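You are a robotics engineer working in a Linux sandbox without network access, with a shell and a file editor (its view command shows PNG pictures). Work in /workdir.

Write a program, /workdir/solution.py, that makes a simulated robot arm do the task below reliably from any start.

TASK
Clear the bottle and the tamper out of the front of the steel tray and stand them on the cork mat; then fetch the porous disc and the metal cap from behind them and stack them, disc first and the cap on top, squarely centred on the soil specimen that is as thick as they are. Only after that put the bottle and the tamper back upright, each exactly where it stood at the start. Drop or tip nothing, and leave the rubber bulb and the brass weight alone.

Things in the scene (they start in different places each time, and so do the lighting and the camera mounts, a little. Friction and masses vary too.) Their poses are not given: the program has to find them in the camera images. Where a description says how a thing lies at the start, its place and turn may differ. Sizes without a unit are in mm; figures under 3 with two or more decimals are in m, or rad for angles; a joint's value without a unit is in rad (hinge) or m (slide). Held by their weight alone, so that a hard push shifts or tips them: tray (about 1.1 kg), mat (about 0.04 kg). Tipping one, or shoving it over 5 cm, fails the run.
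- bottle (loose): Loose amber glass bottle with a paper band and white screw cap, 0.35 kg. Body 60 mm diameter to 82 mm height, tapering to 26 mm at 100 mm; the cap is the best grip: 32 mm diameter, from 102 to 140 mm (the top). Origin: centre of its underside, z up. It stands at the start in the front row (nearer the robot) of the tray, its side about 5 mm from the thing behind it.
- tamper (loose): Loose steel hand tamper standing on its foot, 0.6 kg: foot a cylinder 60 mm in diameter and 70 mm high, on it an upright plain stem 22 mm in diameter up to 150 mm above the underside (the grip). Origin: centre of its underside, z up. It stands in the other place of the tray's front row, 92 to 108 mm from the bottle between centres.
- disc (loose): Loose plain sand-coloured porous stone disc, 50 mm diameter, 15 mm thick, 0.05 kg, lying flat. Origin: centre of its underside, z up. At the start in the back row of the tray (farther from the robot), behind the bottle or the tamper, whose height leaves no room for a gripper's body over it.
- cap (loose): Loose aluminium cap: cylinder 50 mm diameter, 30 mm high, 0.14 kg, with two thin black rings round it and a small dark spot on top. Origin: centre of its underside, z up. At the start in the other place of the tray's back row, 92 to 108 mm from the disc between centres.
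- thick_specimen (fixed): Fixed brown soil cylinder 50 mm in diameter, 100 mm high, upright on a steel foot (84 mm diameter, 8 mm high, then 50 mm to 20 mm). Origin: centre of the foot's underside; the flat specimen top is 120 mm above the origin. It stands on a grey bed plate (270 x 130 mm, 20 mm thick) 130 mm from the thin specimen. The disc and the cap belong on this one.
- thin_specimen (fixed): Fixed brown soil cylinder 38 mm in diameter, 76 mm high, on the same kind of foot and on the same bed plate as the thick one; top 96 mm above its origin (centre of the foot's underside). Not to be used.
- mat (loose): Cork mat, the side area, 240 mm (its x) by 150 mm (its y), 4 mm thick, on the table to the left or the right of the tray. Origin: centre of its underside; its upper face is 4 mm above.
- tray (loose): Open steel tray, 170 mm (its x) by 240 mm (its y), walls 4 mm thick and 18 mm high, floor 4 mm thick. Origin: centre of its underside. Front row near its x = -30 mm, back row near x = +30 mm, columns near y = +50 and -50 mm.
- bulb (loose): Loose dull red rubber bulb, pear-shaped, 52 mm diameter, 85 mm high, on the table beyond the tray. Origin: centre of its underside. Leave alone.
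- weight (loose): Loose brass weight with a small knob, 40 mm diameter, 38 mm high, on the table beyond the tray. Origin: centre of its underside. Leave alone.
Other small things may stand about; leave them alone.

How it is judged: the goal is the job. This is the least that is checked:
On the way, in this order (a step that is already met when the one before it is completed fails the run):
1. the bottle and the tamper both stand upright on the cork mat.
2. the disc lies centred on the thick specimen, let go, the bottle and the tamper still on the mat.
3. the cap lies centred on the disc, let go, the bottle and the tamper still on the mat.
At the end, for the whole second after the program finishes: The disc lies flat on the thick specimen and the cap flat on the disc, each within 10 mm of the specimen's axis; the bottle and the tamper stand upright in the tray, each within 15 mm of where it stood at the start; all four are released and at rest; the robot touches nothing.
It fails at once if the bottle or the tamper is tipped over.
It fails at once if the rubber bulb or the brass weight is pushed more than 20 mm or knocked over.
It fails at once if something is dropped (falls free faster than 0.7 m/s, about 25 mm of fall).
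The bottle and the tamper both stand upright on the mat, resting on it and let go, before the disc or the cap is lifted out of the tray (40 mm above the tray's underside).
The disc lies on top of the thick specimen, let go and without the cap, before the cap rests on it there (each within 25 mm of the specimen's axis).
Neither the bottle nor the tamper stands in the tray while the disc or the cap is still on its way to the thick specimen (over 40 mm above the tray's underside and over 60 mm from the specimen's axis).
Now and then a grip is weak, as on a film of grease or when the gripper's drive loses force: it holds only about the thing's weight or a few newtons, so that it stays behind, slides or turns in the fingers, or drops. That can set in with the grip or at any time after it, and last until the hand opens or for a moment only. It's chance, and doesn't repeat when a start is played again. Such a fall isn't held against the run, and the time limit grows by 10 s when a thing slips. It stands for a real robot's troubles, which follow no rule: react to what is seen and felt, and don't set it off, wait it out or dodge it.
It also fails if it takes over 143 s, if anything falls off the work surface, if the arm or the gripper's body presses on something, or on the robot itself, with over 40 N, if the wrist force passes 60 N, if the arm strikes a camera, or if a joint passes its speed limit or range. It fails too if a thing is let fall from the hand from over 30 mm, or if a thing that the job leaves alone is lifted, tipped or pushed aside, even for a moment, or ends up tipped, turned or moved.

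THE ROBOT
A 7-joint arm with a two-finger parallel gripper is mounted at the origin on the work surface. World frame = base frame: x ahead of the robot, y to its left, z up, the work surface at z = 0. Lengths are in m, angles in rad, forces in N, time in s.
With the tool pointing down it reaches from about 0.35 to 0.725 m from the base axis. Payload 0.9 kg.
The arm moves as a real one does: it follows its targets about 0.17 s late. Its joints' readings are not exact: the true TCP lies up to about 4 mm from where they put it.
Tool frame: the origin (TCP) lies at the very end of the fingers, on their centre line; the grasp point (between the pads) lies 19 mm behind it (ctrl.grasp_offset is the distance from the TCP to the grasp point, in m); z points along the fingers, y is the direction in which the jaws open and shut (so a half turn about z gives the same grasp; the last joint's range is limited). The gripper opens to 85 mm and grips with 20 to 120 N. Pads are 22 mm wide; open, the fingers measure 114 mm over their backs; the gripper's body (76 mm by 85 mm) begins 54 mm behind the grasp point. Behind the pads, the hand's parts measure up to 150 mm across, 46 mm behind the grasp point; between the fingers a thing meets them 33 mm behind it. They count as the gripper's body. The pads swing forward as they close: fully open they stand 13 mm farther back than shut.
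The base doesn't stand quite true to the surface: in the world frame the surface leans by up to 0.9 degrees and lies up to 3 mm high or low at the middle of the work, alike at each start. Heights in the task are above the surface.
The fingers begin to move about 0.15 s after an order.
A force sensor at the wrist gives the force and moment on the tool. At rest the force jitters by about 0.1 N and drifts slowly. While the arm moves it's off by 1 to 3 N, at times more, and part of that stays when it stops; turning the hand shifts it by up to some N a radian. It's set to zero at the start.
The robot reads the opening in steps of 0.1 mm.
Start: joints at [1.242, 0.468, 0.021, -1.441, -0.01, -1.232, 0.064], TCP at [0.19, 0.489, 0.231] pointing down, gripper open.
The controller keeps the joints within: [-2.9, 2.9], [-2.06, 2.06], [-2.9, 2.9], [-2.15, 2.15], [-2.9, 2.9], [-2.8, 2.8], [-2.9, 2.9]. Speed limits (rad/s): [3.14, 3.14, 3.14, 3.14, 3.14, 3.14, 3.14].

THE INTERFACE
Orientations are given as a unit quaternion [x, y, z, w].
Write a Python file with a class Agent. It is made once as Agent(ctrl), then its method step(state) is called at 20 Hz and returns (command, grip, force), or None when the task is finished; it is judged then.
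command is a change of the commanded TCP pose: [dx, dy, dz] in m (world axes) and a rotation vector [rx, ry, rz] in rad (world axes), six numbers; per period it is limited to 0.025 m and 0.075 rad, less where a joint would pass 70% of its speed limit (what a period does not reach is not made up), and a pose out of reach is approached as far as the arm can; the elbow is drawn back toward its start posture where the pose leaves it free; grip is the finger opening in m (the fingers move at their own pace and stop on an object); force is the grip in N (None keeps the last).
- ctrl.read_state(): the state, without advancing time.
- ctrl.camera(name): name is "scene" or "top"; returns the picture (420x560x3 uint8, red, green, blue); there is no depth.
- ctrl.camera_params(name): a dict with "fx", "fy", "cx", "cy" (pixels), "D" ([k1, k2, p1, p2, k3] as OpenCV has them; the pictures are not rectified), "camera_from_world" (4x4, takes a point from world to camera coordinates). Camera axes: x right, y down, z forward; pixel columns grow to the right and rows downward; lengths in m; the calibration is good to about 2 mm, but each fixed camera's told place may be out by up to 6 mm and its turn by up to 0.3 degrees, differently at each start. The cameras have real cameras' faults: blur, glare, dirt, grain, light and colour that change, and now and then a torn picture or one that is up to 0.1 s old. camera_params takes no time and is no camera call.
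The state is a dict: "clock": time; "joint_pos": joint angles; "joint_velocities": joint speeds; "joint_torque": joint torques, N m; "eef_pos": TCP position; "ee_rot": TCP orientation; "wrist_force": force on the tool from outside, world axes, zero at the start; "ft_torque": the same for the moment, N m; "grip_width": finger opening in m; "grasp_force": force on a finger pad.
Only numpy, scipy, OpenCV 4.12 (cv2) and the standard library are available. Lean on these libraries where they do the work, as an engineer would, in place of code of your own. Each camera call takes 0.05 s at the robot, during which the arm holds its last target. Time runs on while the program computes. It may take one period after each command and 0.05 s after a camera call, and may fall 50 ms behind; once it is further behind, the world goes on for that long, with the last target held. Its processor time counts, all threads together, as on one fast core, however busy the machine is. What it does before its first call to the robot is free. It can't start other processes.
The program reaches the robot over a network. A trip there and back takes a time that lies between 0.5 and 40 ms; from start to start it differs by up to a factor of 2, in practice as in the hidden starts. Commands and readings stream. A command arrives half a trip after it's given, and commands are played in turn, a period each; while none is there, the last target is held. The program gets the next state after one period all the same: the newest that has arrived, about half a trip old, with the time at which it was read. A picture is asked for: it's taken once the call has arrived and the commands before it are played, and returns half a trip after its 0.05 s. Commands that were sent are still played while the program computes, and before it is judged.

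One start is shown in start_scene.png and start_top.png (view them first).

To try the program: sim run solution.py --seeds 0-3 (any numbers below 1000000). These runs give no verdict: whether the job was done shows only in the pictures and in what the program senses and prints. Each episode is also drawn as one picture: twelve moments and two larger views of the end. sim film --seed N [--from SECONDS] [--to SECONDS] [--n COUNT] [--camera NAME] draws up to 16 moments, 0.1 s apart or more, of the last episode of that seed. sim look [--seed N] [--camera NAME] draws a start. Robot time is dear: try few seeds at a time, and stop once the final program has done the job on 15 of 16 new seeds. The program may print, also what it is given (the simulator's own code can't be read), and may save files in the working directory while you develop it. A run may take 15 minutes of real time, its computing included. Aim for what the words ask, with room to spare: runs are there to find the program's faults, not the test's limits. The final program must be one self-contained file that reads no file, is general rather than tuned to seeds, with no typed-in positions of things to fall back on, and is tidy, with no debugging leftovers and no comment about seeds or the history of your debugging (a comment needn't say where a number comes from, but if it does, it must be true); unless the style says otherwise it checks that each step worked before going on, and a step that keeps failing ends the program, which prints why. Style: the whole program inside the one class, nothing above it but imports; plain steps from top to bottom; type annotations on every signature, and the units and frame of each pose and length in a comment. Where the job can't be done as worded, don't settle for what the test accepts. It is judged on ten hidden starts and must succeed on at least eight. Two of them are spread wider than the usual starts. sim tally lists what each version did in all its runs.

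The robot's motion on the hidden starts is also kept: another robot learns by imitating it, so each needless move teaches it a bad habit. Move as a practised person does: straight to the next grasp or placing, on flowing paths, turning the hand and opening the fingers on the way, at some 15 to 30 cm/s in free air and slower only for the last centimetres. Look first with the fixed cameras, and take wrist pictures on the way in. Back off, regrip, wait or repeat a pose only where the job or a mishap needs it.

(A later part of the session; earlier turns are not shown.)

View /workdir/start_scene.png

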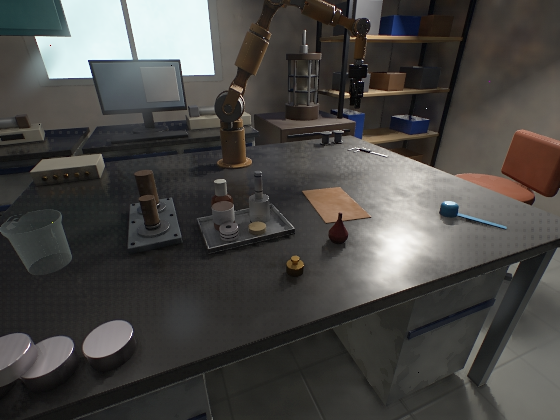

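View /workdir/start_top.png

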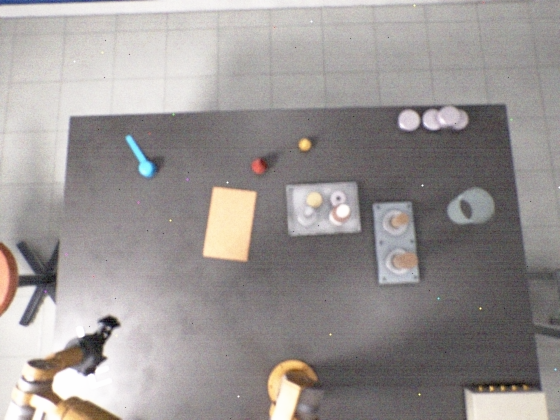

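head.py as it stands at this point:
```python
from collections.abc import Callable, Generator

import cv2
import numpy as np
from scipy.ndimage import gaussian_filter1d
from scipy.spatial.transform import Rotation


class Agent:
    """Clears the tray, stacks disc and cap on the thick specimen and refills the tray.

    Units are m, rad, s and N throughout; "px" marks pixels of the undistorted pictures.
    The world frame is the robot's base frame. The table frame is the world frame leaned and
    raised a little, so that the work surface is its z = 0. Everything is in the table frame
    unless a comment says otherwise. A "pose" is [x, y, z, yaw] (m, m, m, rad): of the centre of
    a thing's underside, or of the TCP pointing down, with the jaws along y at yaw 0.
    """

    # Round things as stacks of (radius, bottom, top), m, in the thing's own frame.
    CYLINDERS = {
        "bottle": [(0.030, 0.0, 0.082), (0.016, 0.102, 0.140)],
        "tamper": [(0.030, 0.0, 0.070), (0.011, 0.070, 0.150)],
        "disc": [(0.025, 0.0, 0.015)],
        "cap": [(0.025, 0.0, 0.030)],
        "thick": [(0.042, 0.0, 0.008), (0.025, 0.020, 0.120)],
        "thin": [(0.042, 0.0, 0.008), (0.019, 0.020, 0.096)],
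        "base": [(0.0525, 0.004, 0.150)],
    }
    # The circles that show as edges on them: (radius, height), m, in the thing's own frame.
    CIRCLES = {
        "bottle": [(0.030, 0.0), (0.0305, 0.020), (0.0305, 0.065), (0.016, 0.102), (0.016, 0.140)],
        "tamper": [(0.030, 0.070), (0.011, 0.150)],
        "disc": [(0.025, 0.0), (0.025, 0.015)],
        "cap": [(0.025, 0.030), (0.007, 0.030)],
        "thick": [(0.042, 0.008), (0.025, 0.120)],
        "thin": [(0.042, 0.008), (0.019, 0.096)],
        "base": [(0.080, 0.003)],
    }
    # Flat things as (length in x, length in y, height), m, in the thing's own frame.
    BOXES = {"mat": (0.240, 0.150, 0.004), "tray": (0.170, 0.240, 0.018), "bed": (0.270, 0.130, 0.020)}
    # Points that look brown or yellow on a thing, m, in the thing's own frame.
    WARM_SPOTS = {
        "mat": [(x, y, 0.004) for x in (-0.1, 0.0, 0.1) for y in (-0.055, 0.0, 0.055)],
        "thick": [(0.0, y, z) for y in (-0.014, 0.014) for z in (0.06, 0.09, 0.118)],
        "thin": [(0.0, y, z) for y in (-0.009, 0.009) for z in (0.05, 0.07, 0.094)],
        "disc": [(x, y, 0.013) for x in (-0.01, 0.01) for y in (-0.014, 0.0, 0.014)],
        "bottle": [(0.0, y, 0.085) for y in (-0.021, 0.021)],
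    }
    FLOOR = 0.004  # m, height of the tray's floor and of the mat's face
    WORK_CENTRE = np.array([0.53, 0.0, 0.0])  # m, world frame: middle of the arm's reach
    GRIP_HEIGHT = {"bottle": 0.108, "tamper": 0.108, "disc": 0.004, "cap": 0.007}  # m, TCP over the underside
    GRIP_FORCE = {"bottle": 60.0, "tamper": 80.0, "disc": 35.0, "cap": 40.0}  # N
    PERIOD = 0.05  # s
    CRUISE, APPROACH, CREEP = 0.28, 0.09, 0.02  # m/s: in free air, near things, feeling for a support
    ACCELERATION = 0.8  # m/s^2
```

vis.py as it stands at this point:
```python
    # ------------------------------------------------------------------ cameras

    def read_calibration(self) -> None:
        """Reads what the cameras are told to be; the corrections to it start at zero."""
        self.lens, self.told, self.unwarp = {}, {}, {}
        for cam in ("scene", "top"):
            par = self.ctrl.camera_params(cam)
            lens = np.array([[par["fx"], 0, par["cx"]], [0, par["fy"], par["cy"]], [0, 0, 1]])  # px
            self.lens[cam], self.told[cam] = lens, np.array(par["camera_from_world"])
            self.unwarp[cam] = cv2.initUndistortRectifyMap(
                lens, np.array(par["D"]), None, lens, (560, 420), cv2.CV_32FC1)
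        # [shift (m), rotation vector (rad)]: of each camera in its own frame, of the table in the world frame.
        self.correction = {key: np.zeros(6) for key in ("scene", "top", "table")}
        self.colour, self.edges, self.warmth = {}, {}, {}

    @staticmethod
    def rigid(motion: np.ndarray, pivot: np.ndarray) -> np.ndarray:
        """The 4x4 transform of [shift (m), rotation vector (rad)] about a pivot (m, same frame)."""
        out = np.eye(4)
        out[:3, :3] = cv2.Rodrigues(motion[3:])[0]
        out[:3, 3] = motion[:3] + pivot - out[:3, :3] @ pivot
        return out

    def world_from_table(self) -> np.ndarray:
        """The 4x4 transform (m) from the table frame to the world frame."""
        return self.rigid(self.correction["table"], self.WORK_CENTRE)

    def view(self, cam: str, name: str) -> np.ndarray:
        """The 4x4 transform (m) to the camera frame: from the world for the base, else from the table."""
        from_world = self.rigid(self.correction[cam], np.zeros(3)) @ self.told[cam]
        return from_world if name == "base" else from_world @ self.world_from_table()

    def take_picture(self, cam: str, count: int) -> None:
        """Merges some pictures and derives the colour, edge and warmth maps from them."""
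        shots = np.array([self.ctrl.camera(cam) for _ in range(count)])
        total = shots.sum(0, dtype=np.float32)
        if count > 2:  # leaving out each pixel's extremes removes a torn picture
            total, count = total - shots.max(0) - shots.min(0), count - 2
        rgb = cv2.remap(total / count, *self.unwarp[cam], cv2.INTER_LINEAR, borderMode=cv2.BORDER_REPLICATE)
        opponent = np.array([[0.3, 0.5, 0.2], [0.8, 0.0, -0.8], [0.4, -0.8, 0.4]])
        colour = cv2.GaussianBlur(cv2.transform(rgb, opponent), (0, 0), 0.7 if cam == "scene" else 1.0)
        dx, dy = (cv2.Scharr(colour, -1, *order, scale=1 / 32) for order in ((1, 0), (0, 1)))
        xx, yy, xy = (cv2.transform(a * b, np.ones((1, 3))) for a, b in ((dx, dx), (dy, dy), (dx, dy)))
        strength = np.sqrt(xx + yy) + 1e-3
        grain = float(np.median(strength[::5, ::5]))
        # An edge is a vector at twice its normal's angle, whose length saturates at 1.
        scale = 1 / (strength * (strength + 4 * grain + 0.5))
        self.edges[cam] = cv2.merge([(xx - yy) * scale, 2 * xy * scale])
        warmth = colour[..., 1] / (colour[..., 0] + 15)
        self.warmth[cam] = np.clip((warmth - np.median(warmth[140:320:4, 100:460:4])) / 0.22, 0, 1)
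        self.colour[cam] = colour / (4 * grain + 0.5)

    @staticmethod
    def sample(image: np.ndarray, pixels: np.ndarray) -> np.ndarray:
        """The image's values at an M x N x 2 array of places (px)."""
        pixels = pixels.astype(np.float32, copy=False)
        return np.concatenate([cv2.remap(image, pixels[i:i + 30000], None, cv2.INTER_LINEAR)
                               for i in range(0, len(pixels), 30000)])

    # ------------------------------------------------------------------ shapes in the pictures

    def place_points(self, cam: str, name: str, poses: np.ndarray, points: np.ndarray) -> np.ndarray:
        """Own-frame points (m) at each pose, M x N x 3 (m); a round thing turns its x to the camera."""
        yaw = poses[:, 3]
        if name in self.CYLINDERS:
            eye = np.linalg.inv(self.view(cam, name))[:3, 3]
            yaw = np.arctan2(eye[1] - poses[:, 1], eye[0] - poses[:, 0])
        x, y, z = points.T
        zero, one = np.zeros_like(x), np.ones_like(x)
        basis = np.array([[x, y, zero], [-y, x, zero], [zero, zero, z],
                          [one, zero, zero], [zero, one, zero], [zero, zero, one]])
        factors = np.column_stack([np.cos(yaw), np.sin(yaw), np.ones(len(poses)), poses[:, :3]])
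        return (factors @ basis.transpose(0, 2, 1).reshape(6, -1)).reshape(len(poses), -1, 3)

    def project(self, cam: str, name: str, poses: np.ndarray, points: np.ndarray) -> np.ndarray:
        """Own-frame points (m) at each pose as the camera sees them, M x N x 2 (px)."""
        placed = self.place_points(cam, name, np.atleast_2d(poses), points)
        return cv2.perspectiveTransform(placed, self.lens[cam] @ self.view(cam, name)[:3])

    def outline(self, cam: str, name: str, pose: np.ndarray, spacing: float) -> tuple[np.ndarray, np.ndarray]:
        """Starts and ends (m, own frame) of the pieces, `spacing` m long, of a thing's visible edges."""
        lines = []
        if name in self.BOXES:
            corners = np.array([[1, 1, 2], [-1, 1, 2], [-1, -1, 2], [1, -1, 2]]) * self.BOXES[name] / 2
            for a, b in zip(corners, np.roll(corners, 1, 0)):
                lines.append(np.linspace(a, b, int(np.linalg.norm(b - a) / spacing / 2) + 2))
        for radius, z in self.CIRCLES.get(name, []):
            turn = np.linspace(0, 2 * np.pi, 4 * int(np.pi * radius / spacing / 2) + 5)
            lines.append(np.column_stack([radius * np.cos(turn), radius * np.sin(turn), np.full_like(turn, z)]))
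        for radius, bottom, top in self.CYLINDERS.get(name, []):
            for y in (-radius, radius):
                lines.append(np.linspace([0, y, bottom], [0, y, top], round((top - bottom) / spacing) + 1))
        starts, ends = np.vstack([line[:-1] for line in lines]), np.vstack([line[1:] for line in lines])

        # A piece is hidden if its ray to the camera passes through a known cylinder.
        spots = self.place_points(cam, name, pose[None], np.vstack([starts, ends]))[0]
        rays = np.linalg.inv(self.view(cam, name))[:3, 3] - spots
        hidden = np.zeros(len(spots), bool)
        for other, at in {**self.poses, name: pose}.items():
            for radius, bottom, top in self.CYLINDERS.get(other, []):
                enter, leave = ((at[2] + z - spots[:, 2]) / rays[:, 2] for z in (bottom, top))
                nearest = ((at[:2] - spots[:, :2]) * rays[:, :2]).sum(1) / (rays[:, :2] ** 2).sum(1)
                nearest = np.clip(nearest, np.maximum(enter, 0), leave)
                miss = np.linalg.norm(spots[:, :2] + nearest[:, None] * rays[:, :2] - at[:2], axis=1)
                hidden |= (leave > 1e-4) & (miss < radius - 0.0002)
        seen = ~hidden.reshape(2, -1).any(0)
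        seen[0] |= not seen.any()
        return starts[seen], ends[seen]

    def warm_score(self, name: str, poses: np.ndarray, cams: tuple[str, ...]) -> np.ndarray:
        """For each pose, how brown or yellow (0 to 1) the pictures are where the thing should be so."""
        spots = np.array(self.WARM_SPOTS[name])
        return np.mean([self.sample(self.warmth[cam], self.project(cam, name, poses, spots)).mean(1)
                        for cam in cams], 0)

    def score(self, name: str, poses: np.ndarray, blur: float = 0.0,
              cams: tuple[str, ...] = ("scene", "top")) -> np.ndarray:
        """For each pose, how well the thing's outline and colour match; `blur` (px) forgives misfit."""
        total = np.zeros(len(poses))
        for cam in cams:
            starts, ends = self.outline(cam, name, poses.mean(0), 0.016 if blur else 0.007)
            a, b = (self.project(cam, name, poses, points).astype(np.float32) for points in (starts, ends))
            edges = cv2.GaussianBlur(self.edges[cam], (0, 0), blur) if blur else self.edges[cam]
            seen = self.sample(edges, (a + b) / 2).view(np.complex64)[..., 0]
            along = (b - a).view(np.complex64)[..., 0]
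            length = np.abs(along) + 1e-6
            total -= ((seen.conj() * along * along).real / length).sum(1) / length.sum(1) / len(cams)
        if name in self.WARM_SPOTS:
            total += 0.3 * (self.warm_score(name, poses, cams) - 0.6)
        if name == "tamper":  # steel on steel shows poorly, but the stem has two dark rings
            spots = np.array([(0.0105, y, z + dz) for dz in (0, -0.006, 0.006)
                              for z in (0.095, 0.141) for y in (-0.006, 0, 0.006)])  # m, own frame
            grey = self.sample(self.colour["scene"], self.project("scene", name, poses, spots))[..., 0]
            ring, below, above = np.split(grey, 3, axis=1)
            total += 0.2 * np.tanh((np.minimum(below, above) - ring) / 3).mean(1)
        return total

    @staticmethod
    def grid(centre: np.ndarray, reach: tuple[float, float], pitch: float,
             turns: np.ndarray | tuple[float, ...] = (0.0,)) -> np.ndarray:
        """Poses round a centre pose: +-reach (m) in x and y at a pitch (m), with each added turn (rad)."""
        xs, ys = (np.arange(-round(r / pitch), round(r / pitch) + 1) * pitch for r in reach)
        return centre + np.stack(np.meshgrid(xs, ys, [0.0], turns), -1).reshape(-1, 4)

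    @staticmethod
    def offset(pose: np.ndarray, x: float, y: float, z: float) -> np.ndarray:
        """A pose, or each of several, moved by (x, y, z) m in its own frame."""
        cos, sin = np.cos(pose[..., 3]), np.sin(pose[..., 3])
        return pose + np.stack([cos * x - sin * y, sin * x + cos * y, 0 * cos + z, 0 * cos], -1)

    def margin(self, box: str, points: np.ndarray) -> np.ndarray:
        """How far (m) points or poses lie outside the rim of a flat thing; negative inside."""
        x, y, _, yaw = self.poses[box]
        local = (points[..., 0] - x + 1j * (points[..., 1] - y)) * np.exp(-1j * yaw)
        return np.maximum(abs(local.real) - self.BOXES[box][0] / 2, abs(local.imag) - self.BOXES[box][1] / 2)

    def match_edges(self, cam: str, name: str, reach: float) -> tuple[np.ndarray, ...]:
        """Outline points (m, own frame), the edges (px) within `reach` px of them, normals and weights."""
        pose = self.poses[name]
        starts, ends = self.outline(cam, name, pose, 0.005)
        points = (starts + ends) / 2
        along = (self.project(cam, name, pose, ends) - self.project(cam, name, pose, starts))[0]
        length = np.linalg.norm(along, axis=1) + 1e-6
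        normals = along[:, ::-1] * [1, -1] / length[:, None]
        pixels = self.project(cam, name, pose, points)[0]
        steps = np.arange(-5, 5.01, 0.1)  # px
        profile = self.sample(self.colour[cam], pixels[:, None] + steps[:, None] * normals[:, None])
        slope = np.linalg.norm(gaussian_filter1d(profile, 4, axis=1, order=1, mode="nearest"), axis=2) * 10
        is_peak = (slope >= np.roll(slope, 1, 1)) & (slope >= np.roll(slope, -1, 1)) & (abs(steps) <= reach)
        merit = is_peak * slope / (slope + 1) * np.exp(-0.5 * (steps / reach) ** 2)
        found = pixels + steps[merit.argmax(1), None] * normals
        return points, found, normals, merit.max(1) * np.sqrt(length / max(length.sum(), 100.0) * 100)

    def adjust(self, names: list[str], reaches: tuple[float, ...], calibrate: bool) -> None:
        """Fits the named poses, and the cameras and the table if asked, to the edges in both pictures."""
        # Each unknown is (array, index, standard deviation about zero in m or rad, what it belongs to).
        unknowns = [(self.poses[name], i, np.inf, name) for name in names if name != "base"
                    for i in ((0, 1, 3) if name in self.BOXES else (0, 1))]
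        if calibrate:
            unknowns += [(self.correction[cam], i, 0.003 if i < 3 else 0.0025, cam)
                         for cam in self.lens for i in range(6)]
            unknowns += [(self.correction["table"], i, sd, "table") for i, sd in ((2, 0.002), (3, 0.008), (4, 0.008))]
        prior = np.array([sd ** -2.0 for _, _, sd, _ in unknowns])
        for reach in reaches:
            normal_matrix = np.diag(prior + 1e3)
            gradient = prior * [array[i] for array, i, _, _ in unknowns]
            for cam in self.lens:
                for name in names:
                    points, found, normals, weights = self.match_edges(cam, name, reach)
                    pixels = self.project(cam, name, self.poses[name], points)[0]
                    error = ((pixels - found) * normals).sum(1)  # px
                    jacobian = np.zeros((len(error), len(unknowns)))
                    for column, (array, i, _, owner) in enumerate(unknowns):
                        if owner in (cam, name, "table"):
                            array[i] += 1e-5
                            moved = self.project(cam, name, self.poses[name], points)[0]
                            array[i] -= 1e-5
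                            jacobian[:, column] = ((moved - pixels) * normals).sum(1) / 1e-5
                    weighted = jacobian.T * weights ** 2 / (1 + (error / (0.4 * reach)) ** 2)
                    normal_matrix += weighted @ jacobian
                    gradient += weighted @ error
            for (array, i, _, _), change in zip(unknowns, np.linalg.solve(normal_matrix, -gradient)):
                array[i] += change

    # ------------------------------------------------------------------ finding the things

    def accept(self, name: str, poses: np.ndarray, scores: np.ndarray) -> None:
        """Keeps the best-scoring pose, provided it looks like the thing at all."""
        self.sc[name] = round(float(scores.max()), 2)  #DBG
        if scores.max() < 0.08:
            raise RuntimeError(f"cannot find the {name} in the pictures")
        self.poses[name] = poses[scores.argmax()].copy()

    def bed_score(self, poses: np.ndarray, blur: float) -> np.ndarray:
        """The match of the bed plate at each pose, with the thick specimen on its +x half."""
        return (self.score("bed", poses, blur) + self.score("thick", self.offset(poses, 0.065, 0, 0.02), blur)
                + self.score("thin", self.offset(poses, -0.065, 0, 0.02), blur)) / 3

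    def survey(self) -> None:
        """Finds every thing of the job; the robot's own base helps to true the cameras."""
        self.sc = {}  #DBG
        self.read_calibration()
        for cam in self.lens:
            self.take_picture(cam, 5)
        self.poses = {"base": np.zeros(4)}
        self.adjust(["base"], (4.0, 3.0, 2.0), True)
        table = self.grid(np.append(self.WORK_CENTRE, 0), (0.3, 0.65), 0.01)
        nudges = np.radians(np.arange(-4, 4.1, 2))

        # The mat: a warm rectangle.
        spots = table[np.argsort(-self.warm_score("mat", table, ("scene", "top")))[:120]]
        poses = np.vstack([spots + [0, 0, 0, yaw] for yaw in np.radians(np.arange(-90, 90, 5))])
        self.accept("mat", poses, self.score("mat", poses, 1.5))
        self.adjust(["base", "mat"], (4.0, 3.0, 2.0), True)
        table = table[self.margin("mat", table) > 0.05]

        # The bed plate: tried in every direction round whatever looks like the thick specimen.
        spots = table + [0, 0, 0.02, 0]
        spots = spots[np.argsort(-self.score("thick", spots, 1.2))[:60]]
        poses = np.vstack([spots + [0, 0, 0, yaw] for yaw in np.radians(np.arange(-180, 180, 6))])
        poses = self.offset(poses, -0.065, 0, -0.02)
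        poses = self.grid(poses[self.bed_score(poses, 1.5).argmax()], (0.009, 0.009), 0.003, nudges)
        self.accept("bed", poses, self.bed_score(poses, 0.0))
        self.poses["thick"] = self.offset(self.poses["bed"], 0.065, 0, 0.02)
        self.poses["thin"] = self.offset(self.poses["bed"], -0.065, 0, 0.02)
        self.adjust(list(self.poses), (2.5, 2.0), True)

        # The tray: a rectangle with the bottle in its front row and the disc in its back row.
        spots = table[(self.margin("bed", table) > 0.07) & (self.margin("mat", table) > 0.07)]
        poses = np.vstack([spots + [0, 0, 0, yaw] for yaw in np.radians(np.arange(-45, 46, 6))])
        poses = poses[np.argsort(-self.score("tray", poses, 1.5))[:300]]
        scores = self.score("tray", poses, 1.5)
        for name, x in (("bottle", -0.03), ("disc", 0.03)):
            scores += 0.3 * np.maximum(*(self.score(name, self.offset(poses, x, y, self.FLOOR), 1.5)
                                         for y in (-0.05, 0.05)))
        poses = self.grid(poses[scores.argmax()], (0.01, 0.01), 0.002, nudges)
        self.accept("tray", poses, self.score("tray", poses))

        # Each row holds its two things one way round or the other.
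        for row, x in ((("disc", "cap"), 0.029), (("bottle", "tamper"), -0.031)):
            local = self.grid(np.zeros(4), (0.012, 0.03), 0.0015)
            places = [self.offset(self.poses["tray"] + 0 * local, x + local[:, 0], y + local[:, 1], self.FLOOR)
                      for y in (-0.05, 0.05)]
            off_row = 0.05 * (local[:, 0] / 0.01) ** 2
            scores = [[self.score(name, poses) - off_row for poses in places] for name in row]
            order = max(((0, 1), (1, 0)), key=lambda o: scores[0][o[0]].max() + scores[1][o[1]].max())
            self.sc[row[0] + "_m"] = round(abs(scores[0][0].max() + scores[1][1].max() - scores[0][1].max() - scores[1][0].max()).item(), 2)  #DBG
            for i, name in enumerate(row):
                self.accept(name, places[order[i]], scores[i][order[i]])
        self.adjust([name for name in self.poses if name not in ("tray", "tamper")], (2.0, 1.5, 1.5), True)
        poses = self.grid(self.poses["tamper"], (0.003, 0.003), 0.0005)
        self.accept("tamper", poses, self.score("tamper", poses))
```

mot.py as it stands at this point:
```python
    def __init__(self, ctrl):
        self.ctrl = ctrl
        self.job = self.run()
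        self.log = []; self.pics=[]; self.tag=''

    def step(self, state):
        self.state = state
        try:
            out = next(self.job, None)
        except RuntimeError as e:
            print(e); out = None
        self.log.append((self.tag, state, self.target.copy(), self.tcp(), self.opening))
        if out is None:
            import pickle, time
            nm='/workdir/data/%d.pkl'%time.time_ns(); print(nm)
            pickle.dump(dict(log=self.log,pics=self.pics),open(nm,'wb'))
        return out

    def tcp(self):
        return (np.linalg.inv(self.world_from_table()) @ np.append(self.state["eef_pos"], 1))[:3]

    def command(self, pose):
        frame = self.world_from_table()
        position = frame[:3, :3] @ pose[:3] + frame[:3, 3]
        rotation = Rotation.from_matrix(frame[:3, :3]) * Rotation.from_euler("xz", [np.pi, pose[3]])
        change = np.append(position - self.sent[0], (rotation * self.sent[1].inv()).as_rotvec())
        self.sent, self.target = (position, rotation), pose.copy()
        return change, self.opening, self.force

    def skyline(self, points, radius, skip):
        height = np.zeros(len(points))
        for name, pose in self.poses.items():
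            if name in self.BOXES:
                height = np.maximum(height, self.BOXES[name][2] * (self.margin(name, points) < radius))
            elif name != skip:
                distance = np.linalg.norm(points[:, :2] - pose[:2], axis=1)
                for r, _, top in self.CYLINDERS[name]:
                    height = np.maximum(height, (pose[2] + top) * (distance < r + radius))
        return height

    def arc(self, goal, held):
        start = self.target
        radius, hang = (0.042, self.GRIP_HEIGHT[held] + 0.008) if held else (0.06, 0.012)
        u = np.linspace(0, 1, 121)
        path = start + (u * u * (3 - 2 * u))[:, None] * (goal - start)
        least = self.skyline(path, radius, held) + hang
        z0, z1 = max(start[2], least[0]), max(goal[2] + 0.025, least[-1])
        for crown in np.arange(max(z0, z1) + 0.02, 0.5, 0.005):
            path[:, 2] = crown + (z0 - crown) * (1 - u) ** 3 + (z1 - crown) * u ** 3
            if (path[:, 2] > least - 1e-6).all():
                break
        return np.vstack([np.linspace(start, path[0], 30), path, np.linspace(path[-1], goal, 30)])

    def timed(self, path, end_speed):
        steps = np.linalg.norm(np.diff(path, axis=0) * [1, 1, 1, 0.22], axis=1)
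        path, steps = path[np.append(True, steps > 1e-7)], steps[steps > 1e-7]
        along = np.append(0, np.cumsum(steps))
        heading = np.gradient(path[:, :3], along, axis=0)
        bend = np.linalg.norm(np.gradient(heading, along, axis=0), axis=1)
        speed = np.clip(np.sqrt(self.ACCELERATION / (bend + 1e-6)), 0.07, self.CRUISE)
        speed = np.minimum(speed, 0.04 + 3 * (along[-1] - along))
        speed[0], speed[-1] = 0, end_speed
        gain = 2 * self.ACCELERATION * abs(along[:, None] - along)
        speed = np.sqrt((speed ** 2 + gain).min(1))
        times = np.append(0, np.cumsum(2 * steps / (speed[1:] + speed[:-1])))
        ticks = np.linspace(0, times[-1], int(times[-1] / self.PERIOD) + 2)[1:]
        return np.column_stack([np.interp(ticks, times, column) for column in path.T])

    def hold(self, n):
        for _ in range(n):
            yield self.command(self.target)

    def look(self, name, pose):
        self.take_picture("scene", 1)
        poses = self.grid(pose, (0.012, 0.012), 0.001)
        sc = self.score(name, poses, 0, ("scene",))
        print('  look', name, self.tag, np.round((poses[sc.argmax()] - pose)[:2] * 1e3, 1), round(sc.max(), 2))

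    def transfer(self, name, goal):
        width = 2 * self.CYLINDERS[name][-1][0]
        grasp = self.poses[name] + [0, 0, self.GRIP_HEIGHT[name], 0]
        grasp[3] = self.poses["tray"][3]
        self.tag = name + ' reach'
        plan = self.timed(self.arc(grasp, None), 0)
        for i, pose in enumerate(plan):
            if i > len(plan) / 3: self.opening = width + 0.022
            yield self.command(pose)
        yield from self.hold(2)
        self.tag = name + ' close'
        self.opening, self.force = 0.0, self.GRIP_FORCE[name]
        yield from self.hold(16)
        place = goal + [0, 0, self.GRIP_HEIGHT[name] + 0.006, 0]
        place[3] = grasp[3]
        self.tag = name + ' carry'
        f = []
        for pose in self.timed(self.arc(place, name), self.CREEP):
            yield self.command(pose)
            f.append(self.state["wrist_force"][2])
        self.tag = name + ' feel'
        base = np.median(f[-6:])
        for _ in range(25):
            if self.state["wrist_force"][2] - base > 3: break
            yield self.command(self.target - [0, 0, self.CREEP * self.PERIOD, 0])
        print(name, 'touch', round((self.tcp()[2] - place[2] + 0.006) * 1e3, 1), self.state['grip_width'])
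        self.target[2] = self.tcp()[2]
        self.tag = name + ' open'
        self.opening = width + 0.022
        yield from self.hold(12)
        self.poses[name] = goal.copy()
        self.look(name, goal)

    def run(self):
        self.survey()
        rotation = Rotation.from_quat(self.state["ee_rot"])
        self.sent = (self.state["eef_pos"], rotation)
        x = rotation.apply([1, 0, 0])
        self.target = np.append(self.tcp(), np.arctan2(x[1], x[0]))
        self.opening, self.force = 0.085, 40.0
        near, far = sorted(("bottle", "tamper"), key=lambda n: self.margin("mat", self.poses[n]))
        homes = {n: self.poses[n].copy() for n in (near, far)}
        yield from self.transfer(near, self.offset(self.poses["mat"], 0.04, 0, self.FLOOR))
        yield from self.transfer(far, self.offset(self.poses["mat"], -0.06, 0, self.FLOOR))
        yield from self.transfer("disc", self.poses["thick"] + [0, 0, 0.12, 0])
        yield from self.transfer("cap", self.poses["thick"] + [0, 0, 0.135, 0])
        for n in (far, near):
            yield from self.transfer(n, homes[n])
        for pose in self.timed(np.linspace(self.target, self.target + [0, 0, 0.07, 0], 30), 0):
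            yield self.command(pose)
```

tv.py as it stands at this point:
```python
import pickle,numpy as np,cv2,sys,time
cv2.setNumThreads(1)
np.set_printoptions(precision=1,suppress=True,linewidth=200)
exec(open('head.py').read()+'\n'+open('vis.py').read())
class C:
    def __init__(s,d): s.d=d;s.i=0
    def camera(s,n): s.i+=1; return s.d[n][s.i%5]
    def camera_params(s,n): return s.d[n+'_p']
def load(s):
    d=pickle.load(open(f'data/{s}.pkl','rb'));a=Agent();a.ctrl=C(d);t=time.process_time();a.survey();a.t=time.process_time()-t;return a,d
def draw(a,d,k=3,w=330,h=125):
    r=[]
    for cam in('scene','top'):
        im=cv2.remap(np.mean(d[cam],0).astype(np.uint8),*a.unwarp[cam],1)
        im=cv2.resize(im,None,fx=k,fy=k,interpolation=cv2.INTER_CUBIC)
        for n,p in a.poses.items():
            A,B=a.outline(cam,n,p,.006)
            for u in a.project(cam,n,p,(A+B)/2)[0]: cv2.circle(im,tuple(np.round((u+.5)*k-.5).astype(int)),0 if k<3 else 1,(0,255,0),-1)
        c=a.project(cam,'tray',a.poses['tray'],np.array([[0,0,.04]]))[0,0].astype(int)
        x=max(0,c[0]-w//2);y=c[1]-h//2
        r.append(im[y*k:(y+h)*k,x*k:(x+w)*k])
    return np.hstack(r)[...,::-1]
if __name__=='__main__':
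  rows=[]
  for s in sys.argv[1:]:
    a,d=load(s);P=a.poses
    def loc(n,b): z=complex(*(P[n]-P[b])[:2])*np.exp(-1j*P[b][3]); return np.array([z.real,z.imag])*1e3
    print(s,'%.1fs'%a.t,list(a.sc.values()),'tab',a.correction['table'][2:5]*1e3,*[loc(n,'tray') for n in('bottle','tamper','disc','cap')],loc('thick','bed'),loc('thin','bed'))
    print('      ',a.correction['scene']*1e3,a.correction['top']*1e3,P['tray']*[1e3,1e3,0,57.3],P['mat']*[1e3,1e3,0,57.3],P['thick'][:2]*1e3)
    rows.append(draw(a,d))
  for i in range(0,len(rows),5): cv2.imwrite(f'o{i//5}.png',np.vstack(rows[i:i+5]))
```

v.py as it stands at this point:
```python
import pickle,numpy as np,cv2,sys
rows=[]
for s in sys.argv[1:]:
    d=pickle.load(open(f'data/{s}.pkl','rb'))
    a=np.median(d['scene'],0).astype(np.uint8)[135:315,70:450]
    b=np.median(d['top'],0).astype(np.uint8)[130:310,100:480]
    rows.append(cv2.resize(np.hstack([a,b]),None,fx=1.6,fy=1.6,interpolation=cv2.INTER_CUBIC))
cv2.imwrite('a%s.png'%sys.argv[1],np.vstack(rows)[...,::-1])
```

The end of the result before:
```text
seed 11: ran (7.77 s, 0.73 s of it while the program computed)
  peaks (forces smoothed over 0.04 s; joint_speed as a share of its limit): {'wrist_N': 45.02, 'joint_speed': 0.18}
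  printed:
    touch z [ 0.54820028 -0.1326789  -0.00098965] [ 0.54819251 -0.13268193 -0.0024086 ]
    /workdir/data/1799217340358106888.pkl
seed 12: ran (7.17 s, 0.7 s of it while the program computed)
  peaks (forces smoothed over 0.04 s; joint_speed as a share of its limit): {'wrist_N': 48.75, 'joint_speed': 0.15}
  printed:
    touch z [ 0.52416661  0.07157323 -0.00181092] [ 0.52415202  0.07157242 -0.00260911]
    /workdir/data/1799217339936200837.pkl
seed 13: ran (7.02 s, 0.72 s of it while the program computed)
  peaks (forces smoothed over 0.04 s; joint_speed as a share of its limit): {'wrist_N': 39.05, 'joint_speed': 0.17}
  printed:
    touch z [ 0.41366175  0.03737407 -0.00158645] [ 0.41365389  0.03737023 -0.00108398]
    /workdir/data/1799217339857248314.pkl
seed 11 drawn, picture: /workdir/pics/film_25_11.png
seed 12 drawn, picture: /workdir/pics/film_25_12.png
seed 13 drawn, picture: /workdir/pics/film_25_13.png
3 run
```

```bash
cd /workdir; python3 - <<'E'
h=open('head.py').read()
h=h.replace("from collections.abc import Callable, Generator","from collections.abc import Generator\nfrom typing import Any")
h=h.replace('''        "base": [(0.0525''','''        "bulb": [(0.026, 0.015, 0.035), (0.006, 0.060, 0.085)],
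        "weight": [(0.020, 0.0, 0.024), (0.007, 0.024, 0.038)],
        "base": [(0.0525''')
h=h.replace('''        "base": [(0.080''','''        "bulb": [(0.026, 0.015)],
        "weight": [(0.020, 0.0), (0.020, 0.024)],
        "base": [(0.080''')
h=h.replace('''0.021)],
''','''0.021)],
        "bulb": [(0.0, y, 0.025) for y in (-0.018, 0.018)] + [(0.0, 0.0, z) for z in (0.05, 0.06, 0.075)],
        "weight": [(0.0, y, 0.015) for y in (-0.012, 0.0, 0.012)],
''')
h=h[:h.index('    GRIP_HEIGHT')]+'''    GRIP_HEIGHT = {"bottle": 0.107, "tamper": 0.116, "disc": 0.0035, "cap": 0.008}  # m, TCP over the underside
    OPENING = {"bottle": 0.060, "tamper": 0.054, "disc": 0.070, "cap": 0.070}  # m, to go round the thing
    GRIP_FORCE = {"bottle": 35.0, "tamper": 40.0, "disc": 25.0, "cap": 25.0}  # N
    PERIOD = 0.05  # s
    CRUISE, CARRY, CREEP = 0.29, 0.24, 0.018  # m/s: empty, loaded, feeling for a support
    ACCELERATION = 0.8  # m/s^2
'''
open('head.py','w').write(h)
v=open('vis.py').read()
v=v.replace("x: float, y: float, z: float) -> np.ndarray:","x: float | np.ndarray, y: float | np.ndarray, z: float) -> np.ndarray:")
v=v.replace("np.stack([cos * x - sin * y, sin * x + cos * y, 0 * cos + z, 0 * cos], -1)","np.stack(np.broadcast_arrays(cos * x - sin * y, sin * x + cos * y, z, 0.0), -1)")
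v=v.replace('self.poses["tray"] + 0 * local','self.poses["tray"]')
v+='''
        # The bulb and the weight, beyond the tray, are found only to keep clear of them.
        spots = self.grid(self.offset(self.poses["tray"], 0.27, 0, 0), (0.2, 0.35), 0.006)
        spots = spots[np.all([self.margin(box, spots) > 0.015 for box in self.BOXES], 0)]
        for name in ("bulb", "weight"):
            self.poses[name] = spots[self.score(name, spots, 1.0).argmax()]
            spots = spots[self.distance(spots, self.poses[name]) > 0.04]

    def glance(self, name: str, pose: np.ndarray) -> bool:
        """Whether the scene camera, which sees in under the hand, shows the thing upright at a pose."""
        self.take_picture("scene", 1)
        local = self.grid(np.zeros(4), (0.01, 0.02), 0.001)  # x to the camera, along which it judges poorly
        poses = self.offset(np.append(pose[:3], self.bearing(pose)), local[:, 0], local[:, 1], 0)
        scores = self.score(name, poses, cams=("scene",))
        print("  glance", name, np.round(local[scores.argmax(), :2] * 1e3), round(scores.max(), 2))  #DBG
        return scores.max() > 0.22 and abs(local[scores.argmax(), 1]) < self.tolerance(name)

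    def find_again(self, name: str, route: np.ndarray) -> None:
        """Finds a thing anew with both cameras, standing on anything near a route (poses)."""
        for cam in self.lens:
            self.take_picture(cam, 3)
        reach = 0.2 if name in ("disc", "cap") else 0.07  # m, how far it may have gone and still stand
        poses = self.grid(route.mean(0), tuple(np.ptp(route[:, :2], axis=0) / 2 + reach), 0.004)
        poses[:, 2] = self.skyline(poses, 0.0, name)
        poses = poses[self.skyline(poses, 0.018, name) < poses[:, 2] + 0.009]
        candidates = poses[np.argsort(-self.score(name, poses, 0.8))[:12]]
        patches = [self.grid(pose, (0.004, 0.004), 0.001) for pose in candidates]
        scores = np.concatenate([self.score(name, patch) for patch in patches])
        print("  again", name, np.round(np.vstack(patches)[scores.argmax()] * 1e3), round(scores.max(), 2), self.sc[name])  #DBG
        if scores.max() < 0.55 * self.first_score[name]:
            raise RuntimeError(f"the {name} is not to be seen upright; it has fallen over or is hidden")
        self.poses[name] = np.vstack(patches)[scores.argmax()]
'''
v=v.replace("        self.poses[name] = poses[scores.argmax()].copy()\n","        self.poses[name], self.first_score[name] = poses[scores.argmax()].copy(), scores.max()\n")
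v=v.replace('''        self.poses = {"base": np.zeros(4)}\n''','')
v=v.replace('''    def margin(self''','''    @staticmethod
    def distance(a: np.ndarray, b: np.ndarray) -> np.ndarray:
        """The level distance (m) between points or poses."""
        return np.linalg.norm(a[..., :2] - b[..., :2], axis=-1)

    def bearing(self, pose: np.ndarray) -> float:
        """The direction (rad) in which the scene camera lies from a pose."""
        eye = np.linalg.inv(self.view("scene", "table"))[:3, 3]  # m
        return float(np.arctan2(eye[1] - pose[1], eye[0] - pose[0]))

    def margin(self''')
open('vis.py','w').write(v)
E
cat > mot.py <<'E'
    def __init__(self, ctrl: Any) -> None:
        self.ctrl = ctrl
        self.state: dict[str, Any] = {}
        self.poses = {"base": np.zeros(4)}  # the pose of each thing found so far
        self.first_score: dict[str, float] = {}  # how well each matched when it was first found
        self.target = np.zeros(4)  # the TCP pose last commanded
        self.sent = (np.zeros(3), Rotation.identity())  # the same in the world frame (m)
        self.opening, self.force = 0.085, 30.0  # the gripper's orders (m, N)
        self.job = self.do_job()

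    def step(self, state: dict[str, Any]) -> tuple[np.ndarray, float, float] | None:
        """Runs the job, a generator of commands, for one period."""
        self.state = state
        try:
            return next(self.job, None)
        except RuntimeError as reason:
            print(f"Giving up: {reason}.")
            return None

    # ------------------------------------------------------------------ the job

    def do_job(self) -> Generator:
        # 1. Look.
        self.survey()
        self.sent = (np.array(self.state["eef_pos"]), Rotation.from_quat(self.state["ee_rot"]))
        self.target = np.append(self.tcp(), self.sent[1].as_euler("xyz")[2])
        near, far = sorted(("bottle", "tamper"), key=lambda name: self.margin("mat", self.poses[name]))
        homes = {name: self.poses[name].copy() for name in (near, far)}

        # 2. Clear the front row onto the mat, so that neither thing has to pass the other.
        spots = sorted(self.mat_spots(), key=lambda spot: -self.distance(spot, homes[far]))
        yield from self.transfer(near, spots[0])
        yield from self.transfer(far, spots[1])

        # 3. Stack the disc, then the cap, on the thick specimen (heights in m over its foot).
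        yield from self.transfer("disc", self.offset(self.poses["thick"], 0, 0, 0.120))
        yield from self.transfer("cap", self.offset(self.poses["thick"], 0, 0, 0.135))

        # 4. Put the front row back and draw the hand up clear of it.
        yield from self.transfer(far, homes[far])
        yield from self.transfer(near, homes[near])
        yield from self.follow(np.linspace(self.target, self.offset(self.target, 0, 0, 0.07), 30))
        print("Done.")

    def mat_spots(self) -> list[np.ndarray]:
        """Two poses well inside the mat: a hand apart, in easy reach, and side by side for the scene camera."""
        local = self.grid(np.zeros(4), (0.072, 0.024), 0.012)  # mat frame
        spots = self.offset(self.poses["mat"], local[:, 0], local[:, 1], self.FLOOR)
        radius = np.hypot(spots[:, 0], spots[:, 1])  # m from the base's axis
        own_cost = 5 * abs(radius - np.clip(radius, 0.39, 0.69)) + 3 * (local ** 2).sum(1)
        bearing = self.bearing(self.poses["mat"])
        across = spots[:, :2] @ [-np.sin(bearing), np.cos(bearing)]  # m across the line of sight
        cost = own_cost + own_cost[:, None] + np.maximum(0.05 - abs(across - across[:, None]), 0)
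        cost[abs(local[:, 0] - local[:, :1]) < 0.095] = np.inf
        return [spots[i] for i in np.unravel_index(cost.argmin(), cost.shape)]

    @staticmethod
    def tolerance(name: str) -> float:
        """How far (m) from its goal a thing may be seen and still be left there."""
        return 0.0055 if name in ("disc", "cap") else 0.0085

    def transfer(self, name: str, goal: np.ndarray) -> Generator:
        """Moves a thing to a goal pose; after a slip or a poor placing, finds it and tries again."""
        aim = goal.copy()
        for _ in range(5):
            origin = self.poses[name]
            if not (yield from self.pick(name)):
                print(f"No firm grip on the {name}.")
                outcome = "lost"
            else:
                outcome = yield from self.carry(name, aim)
            yield from self.release(name)
            if outcome == "placed" and self.glance(name, goal):
                self.poses[name] = np.append(aim[:3], self.target[3])
                return
            if outcome == "lost" and self.glance(name, origin):
                continue

            route = np.array([origin, self.target])
            yield from self.stand_aside(route)
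            self.find_again(name, route)
            miss = (self.poses[name] - goal)[:3]  # m
            if np.linalg.norm(miss) < self.tolerance(name):
                return
            if outcome == "placed" and np.linalg.norm(miss) < 0.012:
                # The jaws centre the thing, so a miss along them lies in the aim and would come again.
                jaws = np.array([-np.sin(route[1, 3]), np.cos(route[1, 3]), 0])
                aim[:3] -= jaws * (jaws @ miss)
        raise RuntimeError(f"the {name} is not in its place after five tries")

    def pick(self, name: str) -> Generator:
        """Reaches for a thing and closes on it; returns whether the grip is firm and of the right width."""
        grasp = self.hand_pose(name, self.poses[name], self.poses["tray"][3])
        if self.distance(grasp, self.target) > 0.001 or abs(grasp[2] - self.target[2]) > 0.001:
            start, free = self.target, self.state["wrist_force"][2]
            for pose in self.timed(self.arc(grasp, name, False), False):
                if self.distance(pose, start) >= min(0.06, self.distance(grasp, start) / 2):
                    self.opening = self.OPENING[name]
                yield self.command(pose)
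                if self.state["wrist_force"][2] - free > 10:
                    print(f"The fingers met something on the way to the {name}.")
                    yield self.command(np.append(self.tcp() + [0, 0, 0.01], pose[3]))
                    return False
            yield from self.hold(1)
        self.opening, self.force = 0.0, self.GRIP_FORCE[name]
        yield from self.hold(4)
        for _ in range(20):
            before = self.state["grip_width"]  # m
            yield from self.hold(1)
            if before < self.OPENING[name] - 0.004 and before - self.state["grip_width"] < 0.0005:
                break
        return self.holding(name) and self.state["grasp_force"] > 0.4 * self.force

    def holding(self, name: str) -> bool:
        """Whether the fingers stand as far apart as the thing is thick."""
        return abs(self.state["grip_width"] - 2 * self.CYLINDERS[name][-1][0]) < 0.005

    def carry(self, name: str, goal: np.ndarray) -> Generator:
        """Carries the held thing to a goal pose and lowers it until it is felt to stand.

        Returns "placed", "lost" if it left the fingers, or "doubtful" if it touched down too high.
        """
        place = self.hand_pose(name, goal, self.target[3])
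        depth = min(self.GRIP_HEIGHT[name], 0.007)  # m to feel on for; the fingertips never reach the support
        plan = self.timed(self.arc(place, name, True, depth), True, depth)
        loads = []  # N, upward
        for pose in [*plan, *[plan[-1]] * 6]:
            yield self.command(pose)
            if not self.holding(name):
                print(f"The {name} slipped out of the fingers.")
                yield from self.brake()
                return "lost"
            loads.append(self.state["wrist_force"][2])
            lowering = self.distance(pose, place) < 0.001 and pose[2] < self.tcp()[2]
            if lowering and loads[-1] - np.median(loads[-10:]) > 3:
                break
        self.target[2] = self.tcp()[2] + 0.0005  # the arm lags: take back what it has not yet done
        print("  touch", name, round((self.tcp()[2] - place[2]) * 1e3, 1), round(loads[-1] - np.median(loads[-10:]), 1), np.round(np.degrees(plan[[0, -1], 3] - self.poses["tray"][3])))  #DBG
        return "placed" if self.target[2] - place[2] < 0.009 else "doubtful"

    def release(self, name: str) -> Generator:
        """Opens the fingers from round a thing."""
        self.opening = self.OPENING[name]
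        for _ in range(40):
            yield from self.hold(1)
            if self.state["grip_width"] > self.opening - 0.009:
                return
        raise RuntimeError("the fingers do not open")

    def stand_aside(self, route: np.ndarray) -> Generator:
        """Swings the arm up and past a route (poses), out of both cameras' way."""
        azimuths = np.arctan2(route[:, 1], route[:, 0])  # rad about the base's axis
        azimuth = azimuths.max() + 0.35 if azimuths.mean() > 0 else azimuths.min() - 0.35
        aside = np.array([0.46 * np.cos(azimuth), 0.46 * np.sin(azimuth), 0.24, self.target[3]])
        above = np.array([*self.target[:2], aside[2], aside[3]])
        clear = np.array([*self.target[:2], max(self.target[2], 0.2), aside[3]])
        u = np.linspace(0, 1, 60)[:, None]
        bend = (1 - u) ** 2 * clear + 2 * u * (1 - u) * above + u ** 2 * aside
        yield from self.follow(np.vstack([np.linspace(self.target, clear, 30), bend]))
        yield from self.hold(2)

    # ------------------------------------------------------------------ paths

    def skyline(self, points: np.ndarray, radius: float, skip: str) -> np.ndarray:
        """The height (m) of the tallest thing but `skip` within a radius (m) of each point or pose."""
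        height = np.zeros(len(points))
        for name, pose in self.poses.items():
            if name in self.BOXES:
                outside = self.margin(name, points)
                top = np.where((name == "tray") & (outside < -0.004 - radius), self.FLOOR, self.BOXES[name][2])
                height = np.maximum(height, top * (outside < radius))
            elif name != skip:
                for own, _, top in self.CYLINDERS[name]:
                    height = np.maximum(height, (pose[2] + top) * (self.distance(points, pose) < own + radius))
        return height

    def hand_pose(self, name: str, pose: np.ndarray, yaw: float) -> np.ndarray:
        """The TCP pose that grips a thing at a pose, turned from `yaw` (rad) only to give the open hand room."""
        half = self.OPENING[name] / 2
        # Corners of the pads, the knuckles and the body: m from the TCP, z up.
        corners = np.array([(0.011, half, 0.0), (0.011, half + 0.0145, 0.0), (0.014, half + 0.024, 0.04),
                            (0.02, 0.075, 0.06), (0.038, 0.043, 0.07)])
        hand = np.vstack([corners * [x, y, 1] for x in (-1, 0, 1) for y in (-1, 1)])
        gaps = np.arange(-0.004, 0.0061, 0.002)  # m
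        options = [np.array([*pose[:2], pose[2] + self.GRIP_HEIGHT[name], yaw + turn])
                   for turn in sorted(np.radians(np.arange(-90, 91, 10)), key=abs)]
        rooms = []
        for option in options:
            points = self.offset(option, *hand.T)
            rooms.append(sum((self.skyline(points, gap, name) < points[:, 2]).all() for gap in gaps))
            if rooms[-1] == len(gaps):
                break
        return options[int(np.argmax(rooms))]

    def arc(self, goal: np.ndarray, name: str, loaded: bool, depth: float = 0.0) -> np.ndarray:
        """TCP poses up, over all that is in the way, and down to `depth` (m) below a goal pose."""
        start, skip = self.target, name if loaded else ""
        u = np.linspace(0, 1, 101)
        path = start + (u * u * (3 - 2 * u))[:, None] * (goal - start)
        # The TCP's least height (m) for the knuckles, the fingers and the load to pass.
        least = np.maximum(self.skyline(path, 0.085, skip) - 0.045, self.skyline(path, 0.055, skip) + 0.014)
        leave, arrive = start[2], goal[2] + 0.02
        if loaded:
            # It moves level only at a height at which the load, however far it slides, does not drag.
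            least = np.maximum(least, self.skyline(path, 0.04, skip) + self.GRIP_HEIGHT[name] + 0.014)
            overlap = self.CYLINDERS[name][-1][2] - self.GRIP_HEIGHT[name] + 0.006
            leave, arrive = start[2] + overlap, goal[2] + overlap
        for level in np.arange(0, least.max() + 0.005, 0.005):
            z0, z1 = max(leave, least[0], level), max(arrive, least[-1], level)
            crown = max(z0 + 0.02 * (z0 > start[2]), z1 + 0.02)
            path[:, 2] = crown + (z0 - crown) * (1 - u) ** 3 + (z1 - crown) * u ** 3
            if (path[:, 2] > least - 1e-6).all():
                break
        return np.vstack([np.linspace(start, path[0], 25), path, np.linspace(path[-1], goal - [0, 0, depth, 0], 40)])

    def timed(self, path: np.ndarray, loaded: bool, depth: float = 0.0) -> np.ndarray:
        """A path's TCP poses, one a period: smooth, slower in bends, and creeping over the last `depth` m."""
        steps = np.linalg.norm(np.diff(path, axis=0) * [1, 1, 1, 0.24], axis=1)  # m; a radian counts 0.24 m
        path, steps = path[np.append(True, steps > 1e-7)], steps[steps > 1e-7]
        along = np.append(0, np.cumsum(steps))
        bend = np.linalg.norm(np.gradient(np.gradient(path[:, :3], along, axis=0), along, axis=0), axis=1)
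        speed = np.clip(np.sqrt(self.ACCELERATION / (bend + 1e-6)), 0.08, self.CARRY if loaded else self.CRUISE)
        left = along[-1] - along - depth  # m
        ending = (self.CREEP, 0.06, 1.0) if loaded else (0.05, 0.15, 1.0)  # m/s
        speed = np.minimum(speed, np.interp(left, (0.004, 0.03, 0.2), ending))
        speed[[0, -1]] = 0
        speed = np.sqrt((speed ** 2 + 2 * self.ACCELERATION * abs(along[:, None] - along)).min(1))
        times = np.append(0, np.cumsum(2 * steps / (speed[1:] + speed[:-1])))
        ticks = np.linspace(0, times[-1], int(times[-1] / self.PERIOD) + 2)[1:]
        return np.column_stack([np.interp(ticks, times, column) for column in path.T])

    # ------------------------------------------------------------------ the arm

    def tcp(self) -> np.ndarray:
        """The measured TCP position (m)."""
        return (np.linalg.inv(self.world_from_table()) @ np.append(self.state["eef_pos"], 1))[:3]

    def command(self, pose: np.ndarray) -> tuple[np.ndarray, float, float]:
        """The command that takes the TCP toward a pose, by no more than one period allows."""
        self.target = self.target + (pose - self.target) / max(np.linalg.norm((pose - self.target)[:3]) / 0.024, 1)
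        frame = self.world_from_table()
        position = frame[:3, :3] @ self.target[:3] + frame[:3, 3]  # m, world frame
        rotation = Rotation.from_matrix(frame[:3, :3]) * Rotation.from_euler("xz", [np.pi, self.target[3]])
        change = np.append(position - self.sent[0], (rotation * self.sent[1].inv()).as_rotvec())
        self.sent = (position, rotation)
        return change, self.opening, self.force

    def follow(self, path: np.ndarray) -> Generator:
        """Moves the empty hand along a path of TCP poses."""
        for pose in self.timed(path, False):
            yield self.command(pose)

    def hold(self, periods: int) -> Generator:
        """Keeps the present target."""
        for _ in range(periods):
            yield self.command(self.target)

    def brake(self) -> Generator:
        """Stops a move short, without sinking onto what has just been lost."""
        height = max(self.target[2], self.tcp()[2] + 0.01)  # m
        while self.target[2] < height - 1e-6:
            yield self.command(np.array([*self.target[:2], height, self.target[3]]))

E
sed -i 's/y: float | np.ndarray, z: float)/y: float | np.ndarray, z: float | np.ndarray)/' vis.py
cat > dev_tail.py <<'E'


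_Base = Agent
class Agent(_Base):
    def __init__(s, ctrl):
        super().__init__(ctrl); s.log=[]; s.pics=[]
        class P:
            camera_params=staticmethod(ctrl.camera_params)
            @staticmethod
            def camera(n):
                im=ctrl.camera(n); s.pics.append((s.state['clock'],n,im)); return im
        s.ctrl=P; s.home=None
    def step(s, st):
        out=super().step(st)
        if s.home is None: s.home={k:v.copy() for k,v in s.poses.items()}
        s.log.append(('',st,s.target.copy(),s.tcp(),s.opening))
        if out is None:
            import pickle,time
            for c in s.lens: s.take_picture(c,3)
            r=[]
            for n,p,cams in(('cap',s.home['thick']+[0,0,.135,0],('scene','top')),('disc',s.home['thick']+[0,0,.12,0],('scene',)),('bottle',s.home['bottle'],('scene',)),('tamper',s.home['tamper'],('scene',))):
                g=s.grid(p,(.015,.015),.0005);sc=s.score(n,g,0,cams);r.append('%s %s %.2f'%(n,np.round((g[sc.argmax()]-p)[:2]*1e3,1),sc.max()))
            print('FINAL',*r,'r_thick %.3f'%np.hypot(*s.home['thick'][:2]))
            nm='/workdir/data/%d.pkl'%time.time_ns(); print(nm)
            pickle.dump(dict(log=s.log,pics=s.pics,home=s.home,**{c+'_p':s.ctrl.camera_params(c) for c in s.lens},scene=[p[2] for p in s.pics[:5]],top=[p[2] for p in s.pics[5:10]]),open(nm,'wb'))
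        return out
E
cat > mk.sh <<'E'
(cat head.py; echo; cat mot.py vis.py) > full.py; grep -v '#DBG' full.py > solution.py; cat full.py dev_tail.py > dev.py
E
sh mk.sh
sed -i "s/^exec.*/exec(open('full.py').read())/; s/a=Agent();a.ctrl=C(d)/a=Agent(C(d))/; s#open(f'data/{s}.pkl','rb')#open(f'data/{s}.pkl' if int(s)<20 else f'logs/{s}.pkl','rb')#" tv.py
cat > t5.py <<'E'
from tv import *
r=[]
for s in range(20):
    a,d=load(s);y=a.poses['tray'][3];t=time.process_time()
    print(s,'%.2f'%a.t,[round(np.degrees(a.hand_pose(n,a.poses[n],y)[3]-y)) for n in('bottle','tamper')],end=' ')
    sp=a.mat_spots();a.poses['bottle'],a.poses['tamper']=sp
    print([round(np.degrees(a.hand_pose(n,a.poses[n],y)[3]-y)) for n in('disc','cap')],[round(np.hypot(*p[:2])*1e3) for p in sp],'%.3f'%(time.process_time()-t))
    im=cv2.remap(d['top'][0],*a.unwarp['top'],1)
    for n,c in(('bulb',(0,255,0)),('weight',(0,0,255)),('bottle',(0,0,0)),('tamper',(0,0,0))): cv2.circle(im,tuple(a.project('top',n,a.poses[n],np.array([[0,0,.02]]))[0,0].astype(int)),9,c,1)
    r.append(im[125:315,125:445,::-1])
cv2.imwrite('a.png',np.vstack([np.hstack(r[i:i+4]) for i in range(0,20,4)]))
E
OMP_NUM_THREADS=1 python3 t5.py
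```

View /workdir/a.png

```text
0 0.74 [0, 0] [0, 0] [510, 584] 0.004
1 0.60 [0, 0] [0, 0] [707, 636] 0.004
2 0.63 [0, 0] [0, 0] [605, 684] 0.004
3 0.63 [0, 0] [0, 0] [538, 619] 0.005
4 0.61 [0, 0] [0, 0] [588, 665] 0.004
5 0.57 [0, 0] [0, 0] [467, 546] 0.004
6 0.58 [0, 0] [0, 0] [655, 684] 0.005
7 0.71 [0, 0] [-40, 0] [542, 606] 0.011
8 0.60 [0, 0] [0, 0] [636, 529] 0.005
9 0.62 [0, 0] [0, 0] [688, 587] 0.005
10 0.58 [0, 0] [0, 0] [453, 541] 0.004
11 0.57 [0, 0] [0, 0] [658, 564] 0.005
12 0.56 [0, 0] [0, 0] [715, 642] 0.004
13 0.56 [0, 0] [-30, -30] [527, 609] 0.013
14 0.71 [0, 0] [0, 0] [611, 511] 0.004
15 0.56 [0, 0] [0, 0] [610, 657] 0.004
16 0.56 [0, 0] [0, 0] [716, 644] 0.004
17 0.57 [0, 0] [-40, 0] [586, 647] 0.020
18 0.67 [0, 0] [0, 0] [486, 536] 0.005
19 0.56 [0, 0] [0, -30] [658, 713] 0.009
```

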